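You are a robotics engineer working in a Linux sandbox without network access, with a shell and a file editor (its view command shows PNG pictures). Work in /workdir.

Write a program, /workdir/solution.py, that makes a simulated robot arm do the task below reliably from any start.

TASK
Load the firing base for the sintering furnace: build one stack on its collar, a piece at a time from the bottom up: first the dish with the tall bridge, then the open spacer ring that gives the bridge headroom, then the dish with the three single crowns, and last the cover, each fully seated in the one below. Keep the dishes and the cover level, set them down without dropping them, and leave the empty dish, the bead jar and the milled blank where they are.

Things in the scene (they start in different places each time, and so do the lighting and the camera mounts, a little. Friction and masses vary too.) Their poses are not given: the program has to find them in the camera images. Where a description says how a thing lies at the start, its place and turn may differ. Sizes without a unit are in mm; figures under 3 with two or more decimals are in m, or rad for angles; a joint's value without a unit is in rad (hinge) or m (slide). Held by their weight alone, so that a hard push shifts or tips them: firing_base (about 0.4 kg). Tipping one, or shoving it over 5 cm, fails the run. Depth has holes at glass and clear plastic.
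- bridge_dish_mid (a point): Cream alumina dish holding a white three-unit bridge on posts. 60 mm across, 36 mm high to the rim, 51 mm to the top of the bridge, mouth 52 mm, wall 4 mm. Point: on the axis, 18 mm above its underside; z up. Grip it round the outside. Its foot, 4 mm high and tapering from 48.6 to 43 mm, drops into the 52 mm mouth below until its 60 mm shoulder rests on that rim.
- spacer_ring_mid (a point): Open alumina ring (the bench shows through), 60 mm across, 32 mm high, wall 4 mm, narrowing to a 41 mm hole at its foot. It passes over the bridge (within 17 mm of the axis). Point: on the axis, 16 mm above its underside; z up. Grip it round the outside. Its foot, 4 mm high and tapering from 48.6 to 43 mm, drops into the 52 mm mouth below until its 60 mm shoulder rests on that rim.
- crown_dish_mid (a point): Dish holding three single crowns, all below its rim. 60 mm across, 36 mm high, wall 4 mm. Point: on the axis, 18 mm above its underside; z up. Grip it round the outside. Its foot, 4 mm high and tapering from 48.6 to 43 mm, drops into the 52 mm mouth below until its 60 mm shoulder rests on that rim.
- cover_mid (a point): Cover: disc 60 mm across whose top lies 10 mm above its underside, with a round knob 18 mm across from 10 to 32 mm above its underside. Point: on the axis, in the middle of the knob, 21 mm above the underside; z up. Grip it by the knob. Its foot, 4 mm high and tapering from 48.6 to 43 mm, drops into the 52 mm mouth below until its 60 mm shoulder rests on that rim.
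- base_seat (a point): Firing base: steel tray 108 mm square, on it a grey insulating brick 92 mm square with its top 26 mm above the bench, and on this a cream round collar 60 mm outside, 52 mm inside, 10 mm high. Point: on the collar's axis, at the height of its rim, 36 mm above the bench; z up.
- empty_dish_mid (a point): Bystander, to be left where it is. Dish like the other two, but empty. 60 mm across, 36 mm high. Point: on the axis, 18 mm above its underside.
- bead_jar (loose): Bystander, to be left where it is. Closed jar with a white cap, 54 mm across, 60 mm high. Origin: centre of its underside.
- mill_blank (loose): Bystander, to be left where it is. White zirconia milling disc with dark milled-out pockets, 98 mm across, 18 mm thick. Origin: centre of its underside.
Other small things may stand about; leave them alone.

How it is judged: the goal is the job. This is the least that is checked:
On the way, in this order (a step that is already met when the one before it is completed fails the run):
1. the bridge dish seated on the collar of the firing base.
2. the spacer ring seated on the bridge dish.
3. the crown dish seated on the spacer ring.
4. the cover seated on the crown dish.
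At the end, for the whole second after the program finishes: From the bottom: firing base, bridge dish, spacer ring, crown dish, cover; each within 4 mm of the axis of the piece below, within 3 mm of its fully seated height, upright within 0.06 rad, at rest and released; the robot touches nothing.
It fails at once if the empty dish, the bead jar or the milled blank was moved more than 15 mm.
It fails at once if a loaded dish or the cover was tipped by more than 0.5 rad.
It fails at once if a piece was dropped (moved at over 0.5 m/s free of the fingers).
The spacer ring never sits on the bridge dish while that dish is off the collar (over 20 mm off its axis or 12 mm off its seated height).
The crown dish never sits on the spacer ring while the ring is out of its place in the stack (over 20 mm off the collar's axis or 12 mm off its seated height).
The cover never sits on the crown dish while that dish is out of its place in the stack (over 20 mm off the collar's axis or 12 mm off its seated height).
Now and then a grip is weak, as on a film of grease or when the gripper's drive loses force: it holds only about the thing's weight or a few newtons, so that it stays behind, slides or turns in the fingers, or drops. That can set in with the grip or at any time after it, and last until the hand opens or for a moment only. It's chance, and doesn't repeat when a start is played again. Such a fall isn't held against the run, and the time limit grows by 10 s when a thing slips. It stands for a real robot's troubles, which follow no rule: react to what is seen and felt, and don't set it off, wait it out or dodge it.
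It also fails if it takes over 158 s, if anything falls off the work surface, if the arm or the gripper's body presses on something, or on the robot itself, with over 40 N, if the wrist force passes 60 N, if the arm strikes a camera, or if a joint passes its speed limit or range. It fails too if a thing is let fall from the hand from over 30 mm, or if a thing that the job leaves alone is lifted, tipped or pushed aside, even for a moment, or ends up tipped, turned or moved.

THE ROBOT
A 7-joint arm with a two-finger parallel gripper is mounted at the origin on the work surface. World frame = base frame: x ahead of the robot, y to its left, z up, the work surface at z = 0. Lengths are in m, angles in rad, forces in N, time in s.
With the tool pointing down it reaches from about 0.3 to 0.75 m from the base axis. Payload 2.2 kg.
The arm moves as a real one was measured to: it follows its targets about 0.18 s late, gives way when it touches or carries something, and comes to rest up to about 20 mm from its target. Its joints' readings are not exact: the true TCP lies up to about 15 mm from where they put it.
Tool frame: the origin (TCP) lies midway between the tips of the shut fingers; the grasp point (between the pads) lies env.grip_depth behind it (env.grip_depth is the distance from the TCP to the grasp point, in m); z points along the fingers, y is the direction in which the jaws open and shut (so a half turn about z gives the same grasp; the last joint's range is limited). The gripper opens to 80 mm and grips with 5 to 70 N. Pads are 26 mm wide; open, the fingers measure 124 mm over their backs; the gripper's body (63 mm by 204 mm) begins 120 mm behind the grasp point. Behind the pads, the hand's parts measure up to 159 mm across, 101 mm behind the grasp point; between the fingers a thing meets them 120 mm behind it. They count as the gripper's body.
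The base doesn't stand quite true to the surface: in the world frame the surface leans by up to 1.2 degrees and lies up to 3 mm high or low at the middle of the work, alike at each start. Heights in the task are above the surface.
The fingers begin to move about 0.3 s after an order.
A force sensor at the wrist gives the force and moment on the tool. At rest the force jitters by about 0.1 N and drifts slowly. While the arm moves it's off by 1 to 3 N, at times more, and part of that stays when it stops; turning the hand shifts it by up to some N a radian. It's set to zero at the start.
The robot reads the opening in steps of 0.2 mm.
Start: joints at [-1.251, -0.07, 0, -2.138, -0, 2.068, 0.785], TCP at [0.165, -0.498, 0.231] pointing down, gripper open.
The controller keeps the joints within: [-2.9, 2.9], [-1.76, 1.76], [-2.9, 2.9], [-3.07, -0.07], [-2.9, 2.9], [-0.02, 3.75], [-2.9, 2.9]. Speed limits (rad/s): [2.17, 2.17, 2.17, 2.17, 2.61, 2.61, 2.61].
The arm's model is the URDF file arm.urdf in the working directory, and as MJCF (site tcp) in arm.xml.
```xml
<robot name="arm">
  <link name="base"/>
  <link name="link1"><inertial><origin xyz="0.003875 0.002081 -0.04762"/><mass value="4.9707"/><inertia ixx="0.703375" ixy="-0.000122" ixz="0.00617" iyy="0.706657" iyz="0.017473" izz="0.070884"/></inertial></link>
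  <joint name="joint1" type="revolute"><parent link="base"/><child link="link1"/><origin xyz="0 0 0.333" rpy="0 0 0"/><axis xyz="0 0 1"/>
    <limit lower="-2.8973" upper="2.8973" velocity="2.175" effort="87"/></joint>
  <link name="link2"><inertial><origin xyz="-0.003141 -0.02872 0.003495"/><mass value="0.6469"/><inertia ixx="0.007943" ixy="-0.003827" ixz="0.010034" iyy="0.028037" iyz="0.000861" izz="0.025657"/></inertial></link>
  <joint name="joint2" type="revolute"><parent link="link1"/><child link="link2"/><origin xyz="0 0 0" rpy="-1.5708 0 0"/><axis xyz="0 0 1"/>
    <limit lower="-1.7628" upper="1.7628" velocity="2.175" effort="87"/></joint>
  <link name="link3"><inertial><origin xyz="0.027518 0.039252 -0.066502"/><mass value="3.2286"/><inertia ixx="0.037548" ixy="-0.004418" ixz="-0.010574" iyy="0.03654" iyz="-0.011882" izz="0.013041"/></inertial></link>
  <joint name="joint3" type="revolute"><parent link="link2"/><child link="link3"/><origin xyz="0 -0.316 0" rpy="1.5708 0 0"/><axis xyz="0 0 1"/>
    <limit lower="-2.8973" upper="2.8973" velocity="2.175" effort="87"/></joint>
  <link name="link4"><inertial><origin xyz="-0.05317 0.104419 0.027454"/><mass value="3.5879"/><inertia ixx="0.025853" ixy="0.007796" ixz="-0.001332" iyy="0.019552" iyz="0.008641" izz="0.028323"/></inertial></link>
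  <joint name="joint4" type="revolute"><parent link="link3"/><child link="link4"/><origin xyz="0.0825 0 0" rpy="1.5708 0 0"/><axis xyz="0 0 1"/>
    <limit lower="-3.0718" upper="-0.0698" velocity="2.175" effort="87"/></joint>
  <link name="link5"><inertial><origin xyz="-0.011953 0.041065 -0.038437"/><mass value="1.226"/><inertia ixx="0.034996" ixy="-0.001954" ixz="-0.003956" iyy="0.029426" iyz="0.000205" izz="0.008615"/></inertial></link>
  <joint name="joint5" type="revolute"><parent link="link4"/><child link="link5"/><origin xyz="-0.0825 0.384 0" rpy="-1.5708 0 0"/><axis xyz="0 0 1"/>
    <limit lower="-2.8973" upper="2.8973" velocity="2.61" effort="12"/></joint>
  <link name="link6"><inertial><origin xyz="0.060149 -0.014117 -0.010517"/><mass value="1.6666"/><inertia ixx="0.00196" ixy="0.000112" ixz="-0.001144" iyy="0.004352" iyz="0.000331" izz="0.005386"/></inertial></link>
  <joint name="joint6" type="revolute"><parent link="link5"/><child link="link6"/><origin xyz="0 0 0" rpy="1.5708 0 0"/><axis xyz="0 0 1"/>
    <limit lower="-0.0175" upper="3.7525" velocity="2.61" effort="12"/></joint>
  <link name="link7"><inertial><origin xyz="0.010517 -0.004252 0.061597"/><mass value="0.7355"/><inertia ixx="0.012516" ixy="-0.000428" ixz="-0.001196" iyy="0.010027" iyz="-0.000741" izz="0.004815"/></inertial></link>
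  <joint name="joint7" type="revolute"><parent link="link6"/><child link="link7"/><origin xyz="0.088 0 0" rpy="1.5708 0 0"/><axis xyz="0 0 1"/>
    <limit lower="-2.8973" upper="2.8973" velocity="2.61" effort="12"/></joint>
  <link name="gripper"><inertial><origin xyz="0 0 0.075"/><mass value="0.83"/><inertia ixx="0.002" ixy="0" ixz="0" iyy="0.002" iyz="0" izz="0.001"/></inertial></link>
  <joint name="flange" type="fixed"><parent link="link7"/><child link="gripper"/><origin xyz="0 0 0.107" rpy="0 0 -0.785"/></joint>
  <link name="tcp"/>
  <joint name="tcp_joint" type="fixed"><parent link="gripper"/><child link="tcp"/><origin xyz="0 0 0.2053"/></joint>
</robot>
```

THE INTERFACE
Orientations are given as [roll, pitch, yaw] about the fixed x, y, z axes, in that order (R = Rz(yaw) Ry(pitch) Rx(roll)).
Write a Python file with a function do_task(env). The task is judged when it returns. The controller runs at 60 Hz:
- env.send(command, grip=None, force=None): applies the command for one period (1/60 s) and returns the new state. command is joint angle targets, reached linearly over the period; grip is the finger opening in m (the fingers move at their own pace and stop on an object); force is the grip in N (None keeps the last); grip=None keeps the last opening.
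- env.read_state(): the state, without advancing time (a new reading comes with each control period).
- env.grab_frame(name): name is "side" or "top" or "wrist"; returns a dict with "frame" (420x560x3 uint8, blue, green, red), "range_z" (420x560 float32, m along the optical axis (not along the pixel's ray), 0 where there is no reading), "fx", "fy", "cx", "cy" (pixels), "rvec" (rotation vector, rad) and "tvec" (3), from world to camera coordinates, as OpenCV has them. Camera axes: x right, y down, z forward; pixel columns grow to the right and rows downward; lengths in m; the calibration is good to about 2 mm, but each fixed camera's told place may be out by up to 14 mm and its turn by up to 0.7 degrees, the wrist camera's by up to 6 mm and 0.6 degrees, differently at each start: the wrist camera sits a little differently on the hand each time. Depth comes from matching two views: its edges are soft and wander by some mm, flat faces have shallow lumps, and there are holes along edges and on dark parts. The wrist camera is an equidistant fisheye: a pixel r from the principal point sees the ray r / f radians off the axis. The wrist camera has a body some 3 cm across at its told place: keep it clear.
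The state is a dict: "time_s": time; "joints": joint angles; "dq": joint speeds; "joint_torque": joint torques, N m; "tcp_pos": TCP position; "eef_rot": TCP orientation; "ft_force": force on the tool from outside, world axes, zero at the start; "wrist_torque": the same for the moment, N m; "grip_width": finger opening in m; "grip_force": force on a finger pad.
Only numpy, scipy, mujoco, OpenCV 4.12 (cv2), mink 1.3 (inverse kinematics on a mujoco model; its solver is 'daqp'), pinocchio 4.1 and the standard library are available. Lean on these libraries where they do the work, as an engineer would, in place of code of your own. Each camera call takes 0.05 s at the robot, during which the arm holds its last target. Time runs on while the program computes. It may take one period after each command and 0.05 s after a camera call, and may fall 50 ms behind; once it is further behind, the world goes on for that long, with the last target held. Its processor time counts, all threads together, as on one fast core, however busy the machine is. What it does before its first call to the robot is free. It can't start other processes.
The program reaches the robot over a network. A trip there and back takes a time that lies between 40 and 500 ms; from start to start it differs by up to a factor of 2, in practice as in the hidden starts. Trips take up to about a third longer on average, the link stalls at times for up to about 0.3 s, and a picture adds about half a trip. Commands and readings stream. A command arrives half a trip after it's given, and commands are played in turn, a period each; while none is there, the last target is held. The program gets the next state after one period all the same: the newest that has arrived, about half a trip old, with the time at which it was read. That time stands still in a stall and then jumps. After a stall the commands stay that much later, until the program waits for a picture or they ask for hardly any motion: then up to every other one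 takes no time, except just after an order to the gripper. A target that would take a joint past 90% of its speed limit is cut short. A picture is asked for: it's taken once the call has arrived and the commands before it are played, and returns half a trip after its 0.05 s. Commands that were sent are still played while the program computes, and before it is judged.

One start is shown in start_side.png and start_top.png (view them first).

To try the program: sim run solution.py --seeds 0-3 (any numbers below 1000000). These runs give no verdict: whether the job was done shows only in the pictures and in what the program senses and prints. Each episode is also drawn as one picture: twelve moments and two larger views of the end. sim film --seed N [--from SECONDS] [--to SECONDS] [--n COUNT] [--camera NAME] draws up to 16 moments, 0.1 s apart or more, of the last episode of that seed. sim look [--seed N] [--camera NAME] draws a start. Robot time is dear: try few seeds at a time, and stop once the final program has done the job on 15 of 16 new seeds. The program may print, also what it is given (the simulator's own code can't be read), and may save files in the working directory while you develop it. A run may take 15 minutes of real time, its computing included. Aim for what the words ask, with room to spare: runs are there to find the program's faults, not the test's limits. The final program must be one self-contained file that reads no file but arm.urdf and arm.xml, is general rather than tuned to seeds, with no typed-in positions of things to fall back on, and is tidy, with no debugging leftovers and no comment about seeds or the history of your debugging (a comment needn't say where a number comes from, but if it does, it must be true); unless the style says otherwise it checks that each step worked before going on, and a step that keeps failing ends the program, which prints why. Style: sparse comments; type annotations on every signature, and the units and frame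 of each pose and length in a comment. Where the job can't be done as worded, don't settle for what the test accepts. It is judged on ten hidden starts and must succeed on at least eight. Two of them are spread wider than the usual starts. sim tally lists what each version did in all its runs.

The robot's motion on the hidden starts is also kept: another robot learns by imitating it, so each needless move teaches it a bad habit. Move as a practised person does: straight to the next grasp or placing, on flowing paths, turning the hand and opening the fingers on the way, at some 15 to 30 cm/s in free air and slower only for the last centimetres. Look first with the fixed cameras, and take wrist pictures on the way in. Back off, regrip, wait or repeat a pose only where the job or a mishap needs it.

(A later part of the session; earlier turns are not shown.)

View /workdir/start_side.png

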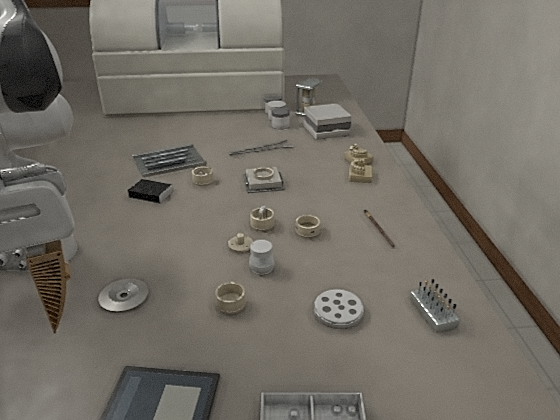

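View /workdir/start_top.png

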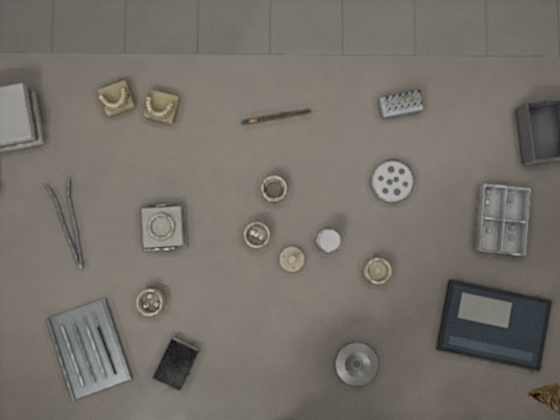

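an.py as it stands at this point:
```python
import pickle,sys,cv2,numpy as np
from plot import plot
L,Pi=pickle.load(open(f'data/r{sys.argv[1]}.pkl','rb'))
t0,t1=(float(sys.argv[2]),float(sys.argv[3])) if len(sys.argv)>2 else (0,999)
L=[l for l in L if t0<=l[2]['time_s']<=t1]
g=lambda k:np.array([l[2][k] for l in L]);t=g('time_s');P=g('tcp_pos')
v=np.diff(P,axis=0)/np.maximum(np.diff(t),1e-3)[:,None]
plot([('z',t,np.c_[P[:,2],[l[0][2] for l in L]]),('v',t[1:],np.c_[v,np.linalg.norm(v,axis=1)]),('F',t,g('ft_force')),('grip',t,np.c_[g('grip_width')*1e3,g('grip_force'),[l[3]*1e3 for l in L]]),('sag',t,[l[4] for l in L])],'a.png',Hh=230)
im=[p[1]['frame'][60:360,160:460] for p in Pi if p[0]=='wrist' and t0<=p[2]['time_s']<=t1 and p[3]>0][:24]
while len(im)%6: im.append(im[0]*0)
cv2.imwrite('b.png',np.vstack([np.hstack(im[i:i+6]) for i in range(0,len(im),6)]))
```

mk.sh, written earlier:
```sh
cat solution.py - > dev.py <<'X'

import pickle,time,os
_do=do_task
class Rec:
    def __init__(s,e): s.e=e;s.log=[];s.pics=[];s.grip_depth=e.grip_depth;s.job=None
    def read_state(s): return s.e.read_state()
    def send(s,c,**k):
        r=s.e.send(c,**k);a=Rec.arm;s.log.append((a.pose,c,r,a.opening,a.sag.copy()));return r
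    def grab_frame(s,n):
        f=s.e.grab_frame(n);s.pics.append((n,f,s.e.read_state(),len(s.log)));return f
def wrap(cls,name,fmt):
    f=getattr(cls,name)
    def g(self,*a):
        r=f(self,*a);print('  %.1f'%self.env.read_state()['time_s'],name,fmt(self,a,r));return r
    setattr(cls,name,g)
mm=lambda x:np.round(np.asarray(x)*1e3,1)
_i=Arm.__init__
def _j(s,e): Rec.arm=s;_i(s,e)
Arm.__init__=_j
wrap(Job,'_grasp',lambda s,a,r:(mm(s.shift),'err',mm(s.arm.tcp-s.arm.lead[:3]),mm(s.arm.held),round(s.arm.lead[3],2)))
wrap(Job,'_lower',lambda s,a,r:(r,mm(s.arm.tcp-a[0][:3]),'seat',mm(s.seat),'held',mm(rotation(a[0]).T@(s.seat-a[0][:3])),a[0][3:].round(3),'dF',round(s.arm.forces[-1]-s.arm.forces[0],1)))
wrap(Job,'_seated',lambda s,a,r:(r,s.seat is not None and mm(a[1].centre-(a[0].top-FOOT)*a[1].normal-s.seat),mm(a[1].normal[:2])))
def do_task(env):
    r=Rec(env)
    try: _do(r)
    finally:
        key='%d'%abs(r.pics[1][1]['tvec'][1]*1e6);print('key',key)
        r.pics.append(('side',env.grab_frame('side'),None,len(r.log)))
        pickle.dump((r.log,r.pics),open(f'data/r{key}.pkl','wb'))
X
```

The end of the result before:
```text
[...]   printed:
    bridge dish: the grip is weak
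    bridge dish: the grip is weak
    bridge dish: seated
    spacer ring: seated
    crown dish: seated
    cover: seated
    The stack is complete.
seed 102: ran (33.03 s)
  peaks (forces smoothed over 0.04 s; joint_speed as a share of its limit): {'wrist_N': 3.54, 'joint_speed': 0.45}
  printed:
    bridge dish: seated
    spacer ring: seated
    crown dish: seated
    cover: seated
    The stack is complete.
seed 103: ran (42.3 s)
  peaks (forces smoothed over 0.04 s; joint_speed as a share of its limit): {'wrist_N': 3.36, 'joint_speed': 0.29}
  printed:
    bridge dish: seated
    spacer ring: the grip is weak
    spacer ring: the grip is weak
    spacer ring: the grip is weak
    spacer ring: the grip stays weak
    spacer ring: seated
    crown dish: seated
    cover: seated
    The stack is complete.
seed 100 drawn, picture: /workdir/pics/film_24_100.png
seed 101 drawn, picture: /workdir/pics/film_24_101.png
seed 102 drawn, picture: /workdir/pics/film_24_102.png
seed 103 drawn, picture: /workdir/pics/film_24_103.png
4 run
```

```bash
cd /workdir; sh mk.sh; sim film --seed 103 --from 10 --to 20 --n 16 --camera wrist; sim run dev.py --seeds 103-103 | tee o.txt; python an.py $(grep key o.txt | awk '{print $2}') 3 22
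```

View /workdir/a.png

View /workdir/pics/part_3_103.png

```text
picture: /workdir/pics/part_3_103.png
seed 103: ran (36.28 s, 0.05 s of it while the program computed)
  peaks (forces smoothed over 0.04 s; joint_speed as a share of its limit): {'wrist_N': 3.29, 'joint_speed': 0.29}
  printed:
      4.6 _grasp [ -0.1 -30.7   3.5] err [  0.3  -0.3 -46.1] 56.8 -1.25
      7.0 _lower True [-0.1  0.8 -0.2] seat [ 556.  -364.7   39.6] held [-0.9 -0.   5.7] [-1.251  0.   ] dF 4.7
      7.6 _seated True [ 0.2  0.6 -0.3] [ 7.9 18.5]
    bridge dish: seated
      12.1 _grasp [  9.2 -29.1   4.6] err [  0.1   0.1 -45. ] 57.8 -1.25
      16.3 _lower True [-0.1  0.9  0.3] seat [ 556.2 -364.3   71.3] held [-0.8 -0.   5.5] [-1.251  0.   ] dF 4.7
      16.8 _seated True [0.3 0.5 0. ] [ 7.2 20.5]
    spacer ring: seated
      21.6 _grasp [  8.1 -30.5   3.8] err [  0.3  -0.5 -44.8] 57.1 -1.25
      25.4 _lower True [-0.1  0.8  0. ] seat [ 556.5 -363.3   99.6] held [-1.9 -0.2  6.6] [-1.251  0.   ] dF 3.8
      26.0 _seated True [ 0.1  0.4 -0.3] [ 8.  20.7]
    crown dish: seated
      30.1 _grasp [  6.7 -27.9   4.9] err [  0.2  -0.5 -44.7] 14.1 -1.25
      33.5 _lower True [0.2 1.1 0.4] seat [ 556.7 -362.5  131.5] held [-1.3  0.  11.6] [-1.251  0.   ] dF 3.2
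      34.0 _seated True [1.  0.6 0.2] [6.5 8.4]
    cover: seated
      34.8 _seated True [0.2 0.1 0.3] [ 7.5 11.3]
    The stack is complete.
    key 521364
seed 103 drawn, picture: /workdir/pics/film_25_103.png
1 run
```

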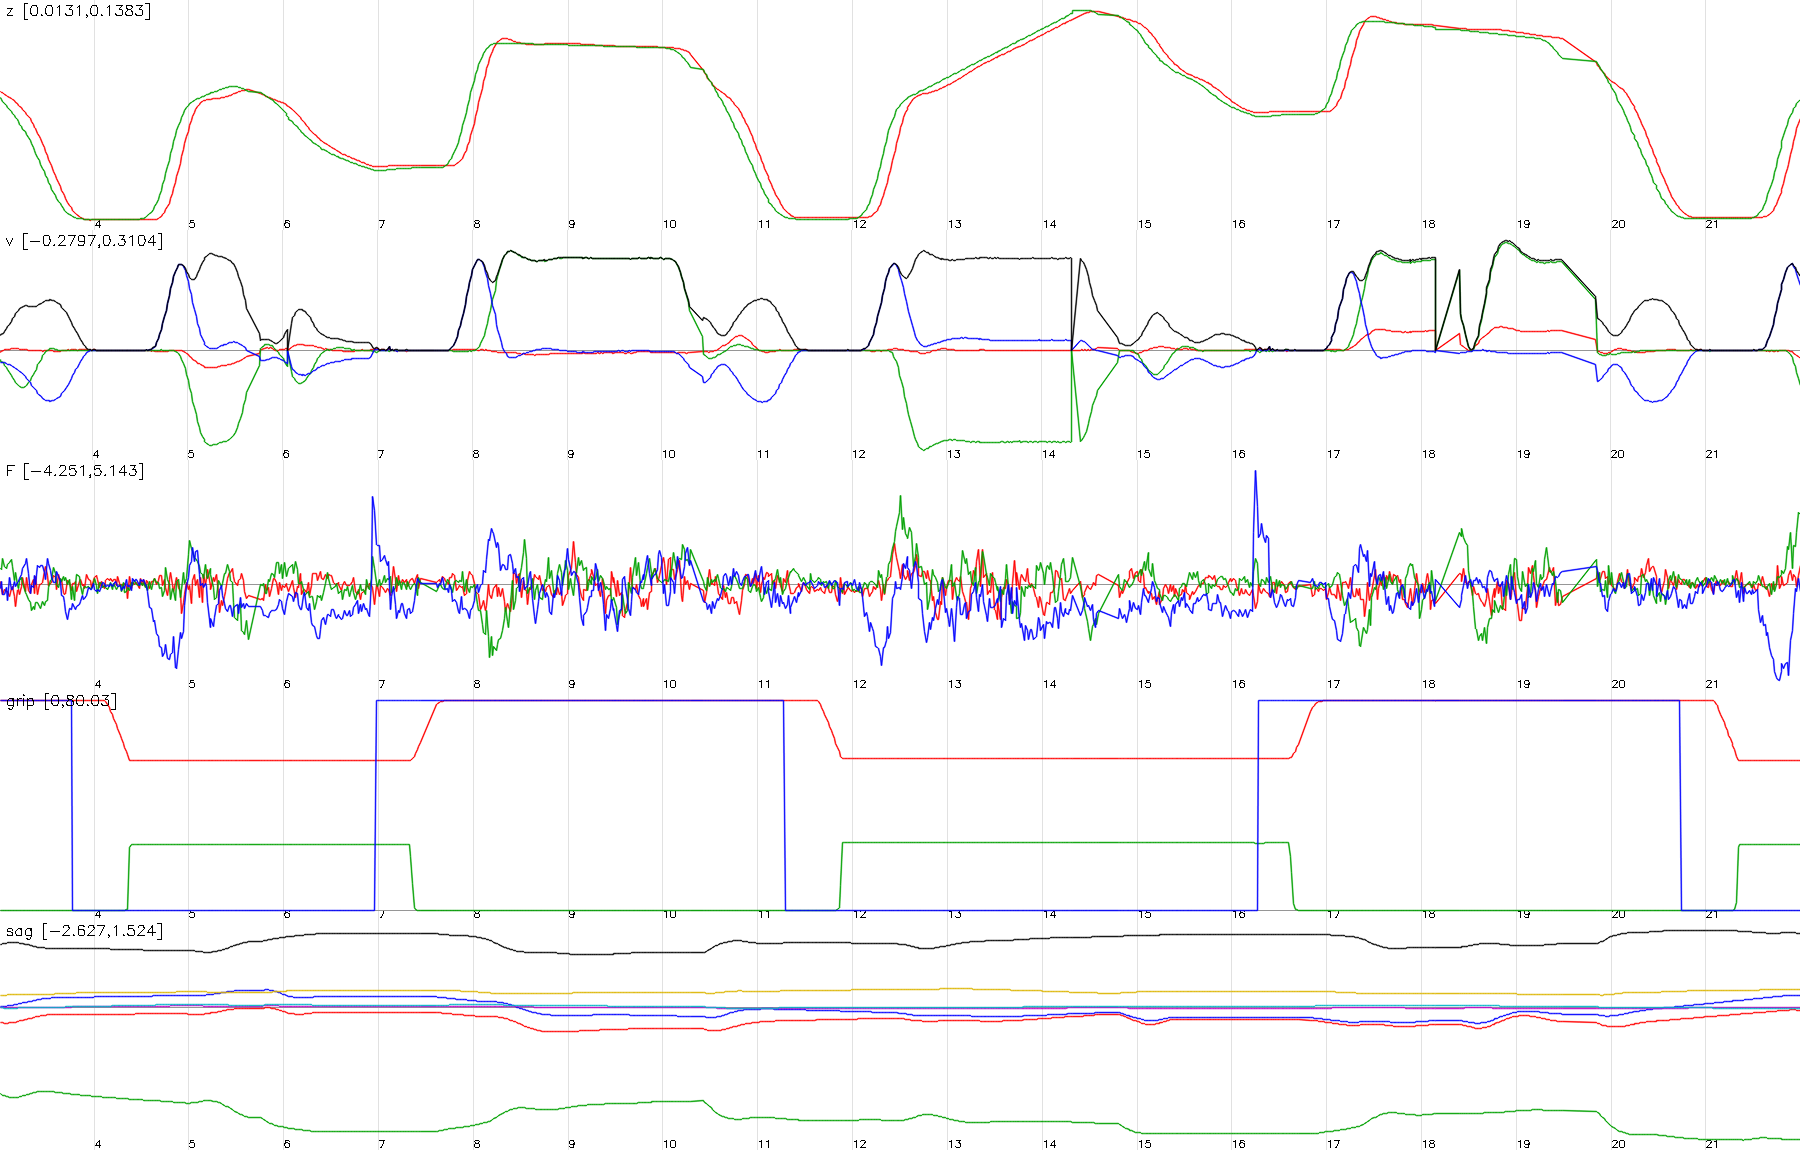

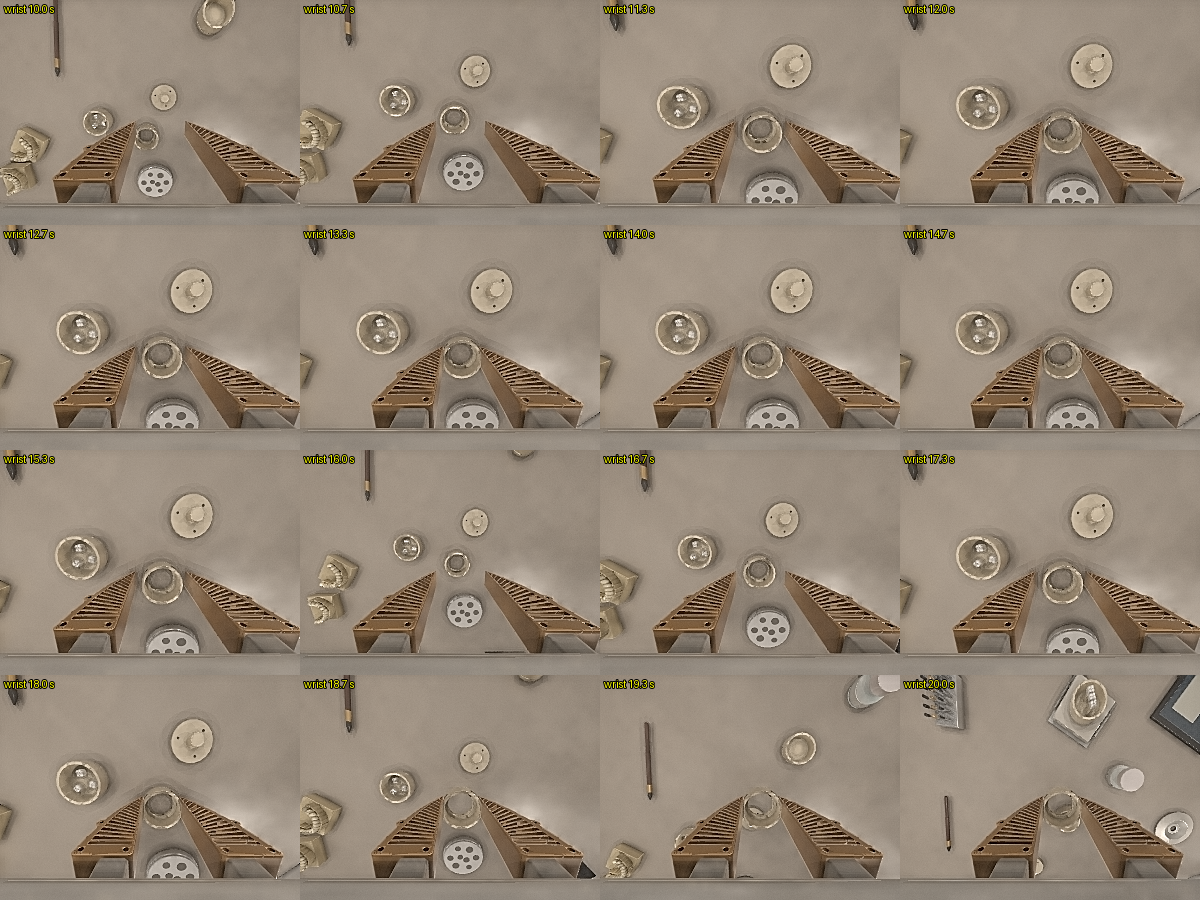

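```bash
cd /workdir; sim run dev.py --seeds 104-109 > o.txt; grep -v '_grasp\|_lower True\|_seated True\|: seated\|printed\|drawn' o.txt
cat > weak.py <<'E'
import pickle,sys,numpy as np
for k in sys.argv[1:]:
    L,P=pickle.load(open(f'data/r{k}.pkl','rb'));F=np.array([l[2]['grip_force'] for l in L])
    for i in range(1,len(L)):
        if F[i-1]>=15>F[i] and L[i-1][3]==0 and L[i][3]==0: print(k,L[i][2]['time_s'],F[i-16:i+20:2].round(0))
E
python weak.py $(grep key o.txt | awk '{print $2}'); grep _seated o.txt | cut -c12-70
```

```text
seed 104: ran (30.46 s, 0.06 s of it while the program computed)
  peaks (forces smoothed over 0.04 s; joint_speed as a share of its limit): {'wrist_N': 3.56, 'joint_speed': 0.4}
    The stack is complete.
    key 525792
seed 105: ran (33.7 s, 0.12 s of it while the program computed)
  peaks (forces smoothed over 0.04 s; joint_speed as a share of its limit): {'wrist_N': 3.21, 'joint_speed': 0.61}
    The stack is complete.
    key 554596
seed 106: ran (36.65 s)
  peaks (forces smoothed over 0.04 s; joint_speed as a share of its limit): {'wrist_N': 3.59, 'joint_speed': 0.34}
    crown dish: the grip is weak
    The stack is complete.
    key 541259
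seed 107: ran (31.08 s, 0.16 s of it while the program computed)
  peaks (forces smoothed over 0.04 s; joint_speed as a share of its limit): {'wrist_N': 3.88, 'joint_speed': 0.44}
    The stack is complete.
    key 526900
seed 108: ran (31.51 s)
  peaks (forces smoothed over 0.04 s; joint_speed as a share of its limit): {'wrist_N': 3.83, 'joint_speed': 0.49}
    The stack is complete.
    key 561602
seed 109: ran (35.07 s, 0.05 s of it while the program computed)
  peaks (forces smoothed over 0.04 s; joint_speed as a share of its limit): {'wrist_N': 4.83, 'joint_speed': 0.47}
    cover: the grip is weak
    The stack is complete.
    key 527644
6 run
525792 10.7 [26. 26. 26. 26. 26. 26. 26. 26. 14.  6.  5. 25. 25. 25. 25. 25. 25. 25.]
554596 15.4083 [26. 26. 26. 26. 26. 26. 26. 26. 13. 10.  9.  9.  9.  9.  9.  9.  9.  9.]
541259 21.0333 [ 0. 10. 25. 25. 25. 25. 25. 18. 14. 13. 13. 13. 13. 13. 13. 13. 13. 13.]
527644 28.2 [ 0.  0.  5. 25. 25. 25. 25. 25. 14.  7.  6.  6.  6.  6.  6.  6.  6.  6.]
seated True [ 0.3  0.1 -0.7] [ 0.1 16.5]
_seated True [ 0.2  0.4 -0.2] [ 0.7 19.3]
_seated True [ 0.3  1.  -0.6] [ 2.5 18.7]
_seated True [ 0.4  1.  -0. ] [ 5.5 10.5]
_seated True [0.2 0.3 0.1] [ 3.8 12.2]
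seated True [ 0.5  0.6 -0.5] [-10.5  16.7]
_seated True [ 0.1  1.4 -0.1] [-11.5  16.6]
_seated True [ 0.2  0.6 -0.4] [-9.5 16.3]
_seated True [-0.4  0.5 -0. ] [-5.9  7.4]
_seated True [-0.2 -0.2  0. ] [-7.6  9.2]
seated True [ 0.4  1.  -0.1] [-11.6  -1.5]
_seated True [0.1 0.7 0.1] [-11.9  -2. ]
_seated True [ 0.5  0.8 -0. ] [-12.4  -1.7]
_seated True [0.3 1.6 0.4] [-9.8 -9.6]
_seated True [1.3 1.7 0.3] [-8.5 -9.2]
seated True [ 0.9  1.  -0.3] [-11.7  11.1]
_seated True [ 0.6  0.4 -0.1] [-11.2  12.6]
_seated True [-0.2  0.8 -0.2] [-11.9  12.4]
_seated True [0.6 0.7 0.1] [-6.1  4.3]
_seated True [ 1.7 -0.3  0.1] [-9.7  5.4]
seated True [ 0.8  1.1 -0.4] [-1.3 19.2]
_seated True [ 0.4 -0.1 -0.2] [-7.4 13.9]
_seated True [ 0.1  0.9 -0.4] [-6.8 14.6]
_seated True [0.  0.4 0.1] [-1.2  7.4]
_seated True [ 0.1 -0.2  0.2] [ 2.2 11.8]
seated True [ 1.   0.5 -0.5] [ 7.3 26.3]
_seated True [ 0.3  0.1 -0.3] [12.9 22.9]
_seated True [ 0.6  0.7 -0.5] [ 8.7 25.3]
_seated True [-0.4  1.1 -0. ] [10.1 16.6]
_seated True [-1.1  0.   0.1] [ 9.1 17.9]
```

```bash
cd /workdir; sim run solution.py --seeds 110-115 > o.txt; grep -v ': seated\|printed\|drawn' o.txt; sim tally; python - <<'E'
import cv2,glob,numpy as np,re
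T=[]
for s in range(100,116):
    f=sorted(glob.glob(f'pics/film_*_{s}.png'),key=lambda x:int(x.split('_')[1]))[0];im=cv2.imread(f)
    a=cv2.resize(im[0:225,0:300][40:210,80:260],None,fx=1.3,fy=1.3);b=cv2.resize(im[450:675,900:1200][40:210,80:260],None,fx=1.3,fy=1.3)
    w=cv2.resize(im[810:990,220:420],(b.shape[1],b.shape[0]));t=np.hstack([a,b,w]);cv2.putText(t,str(s),(3,15),0,.5,(0,255,255));T.append(t)
for n,k in(('a',0),('b',8)): cv2.imwrite(n+'.png',np.vstack([np.hstack(T[i:i+2]) for i in range(k,k+8,2)]))
E
```

View /workdir/a.png

View /workdir/b.png

```text
seed 110: ran (34.39 s)
  peaks (forces smoothed over 0.04 s; joint_speed as a share of its limit): {'wrist_N': 3.45, 'joint_speed': 0.39}
    The stack is complete.
seed 111: ran (32.58 s)
  peaks (forces smoothed over 0.04 s; joint_speed as a share of its limit): {'wrist_N': 3.22, 'joint_speed': 0.48}
    The stack is complete.
seed 112: ran (33.57 s, 0.05 s of it while the program computed)
  peaks (forces smoothed over 0.04 s; joint_speed as a share of its limit): {'wrist_N': 4.11, 'joint_speed': 0.43}
    The stack is complete.
seed 113: ran (33.37 s, 0.05 s of it while the program computed)
  peaks (forces smoothed over 0.04 s; joint_speed as a share of its limit): {'wrist_N': 3.97, 'joint_speed': 0.45}
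    The stack is complete.
seed 114: ran (35.61 s)
  peaks (forces smoothed over 0.04 s; joint_speed as a share of its limit): {'wrist_N': 3.51, 'joint_speed': 0.55}
    The stack is complete.
seed 115: ran (29.74 s)
  peaks (forces smoothed over 0.04 s; joint_speed as a share of its limit): {'wrist_N': 4.13, 'joint_speed': 0.45}
    The stack is complete.
6 run
version 1, probe.py: 4 runs, on seeds 0-3; peak wrist force 0 N, highest fall 0 mm, largest shift of a thing to be left alone 0 mm
version 2, probe2.py: 2 runs, on seeds 4-5; peak wrist force 2 N, highest fall 0 mm, largest shift of a thing to be left alone 0 mm
version 3, dev.py: 1 runs, on seeds 0; peak wrist force 4 N, highest fall 0 mm, largest shift of a thing to be left alone 0 mm
version 4, dev.py: 4 runs, on seeds 1-4; peak wrist force 6 N, highest fall 0 mm, largest shift of a thing to be left alone 0 mm
version 5, dev.py: 6 runs, on seeds 5-10; peak wrist force 4 N, highest fall 0 mm, largest shift of a thing to be left alone 0 mm
version 6, inj1.py: 1 runs, on seeds 7; peak wrist force 5 N, highest fall 0 mm, largest shift of a thing to be left alone 0 mm
version 7, inj2.py: 1 runs, on seeds 8; peak wrist force 3 N, highest fall 28 mm, largest shift of a thing to be left alone 10 mm
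version 8, inj2.py: 1 runs, on seeds 4; peak wrist force 18 N, highest fall 80 mm, largest shift of a thing to be left alone 0 mm
version 9, solution.py as it stands: 10 runs, on seeds 100-103,110-115; peak wrist force 5 N, highest fall 0 mm, largest shift of a thing to be left alone 0 mm
version 10, dev.py: 7 runs, on seeds 103-109; peak wrist force 5 N, highest fall 0 mm, largest shift of a thing to be left alone 0 mm
```

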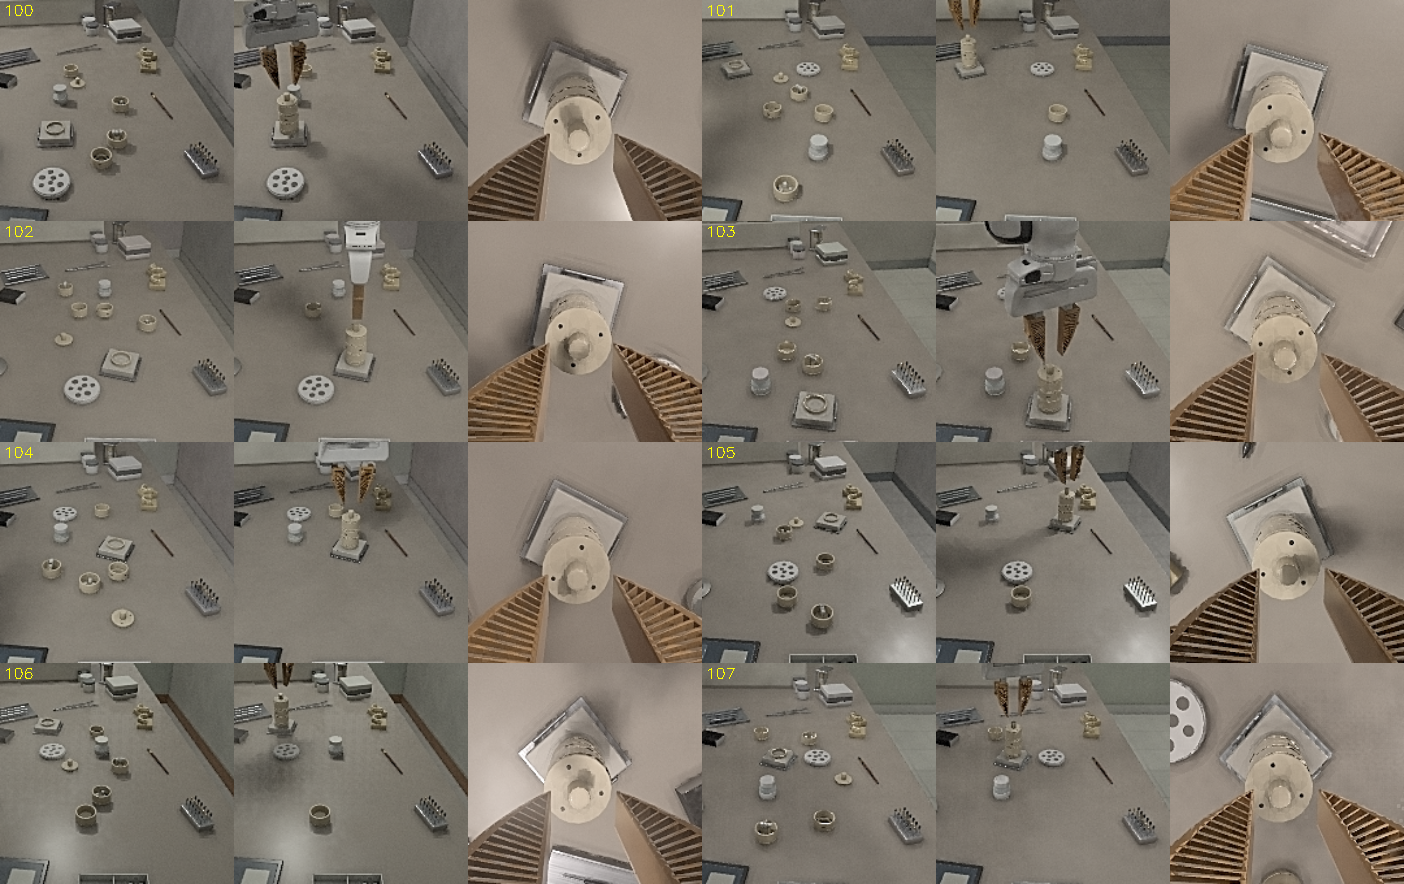

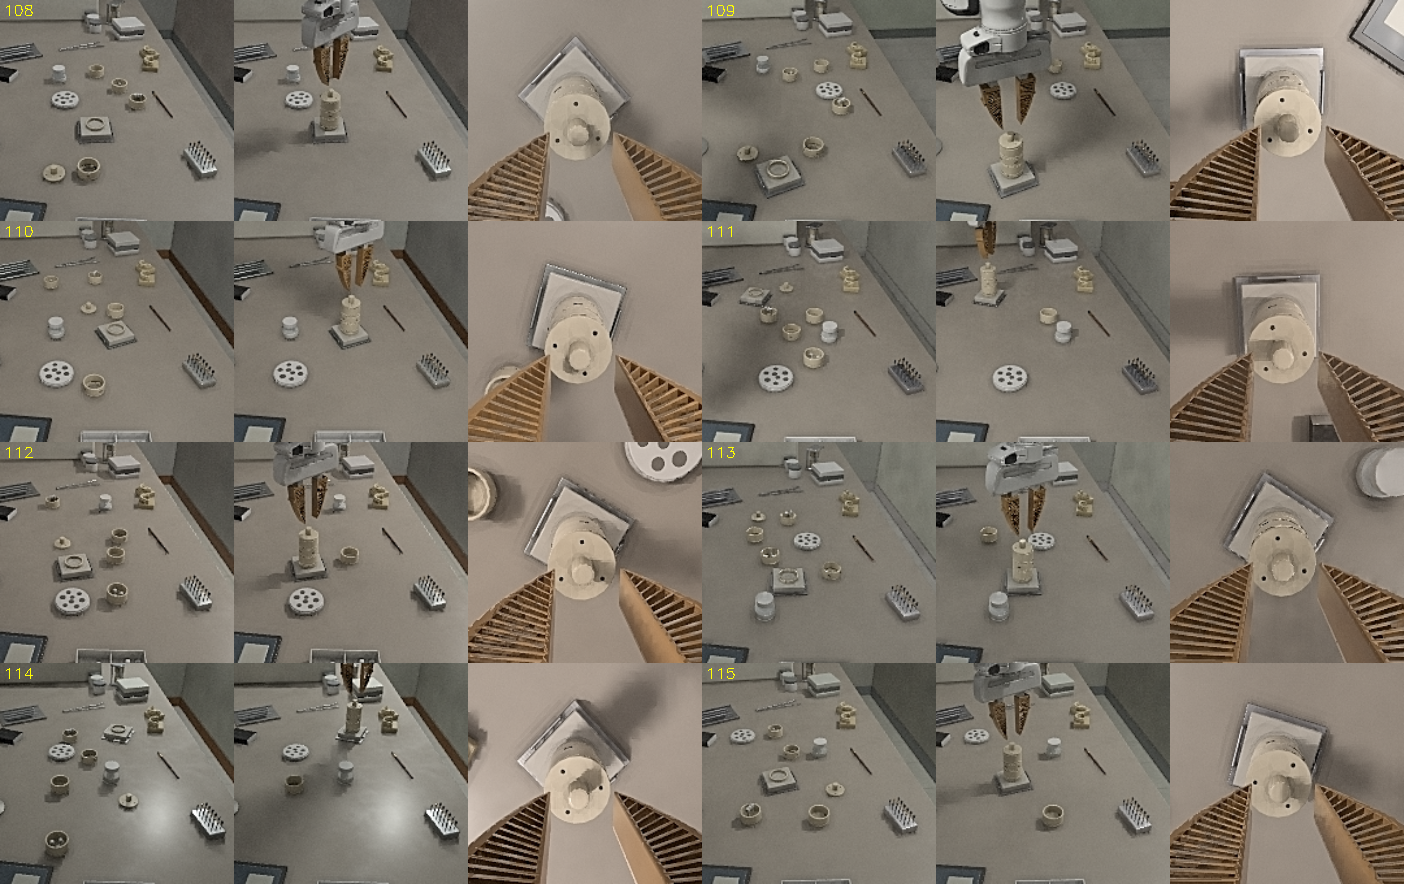

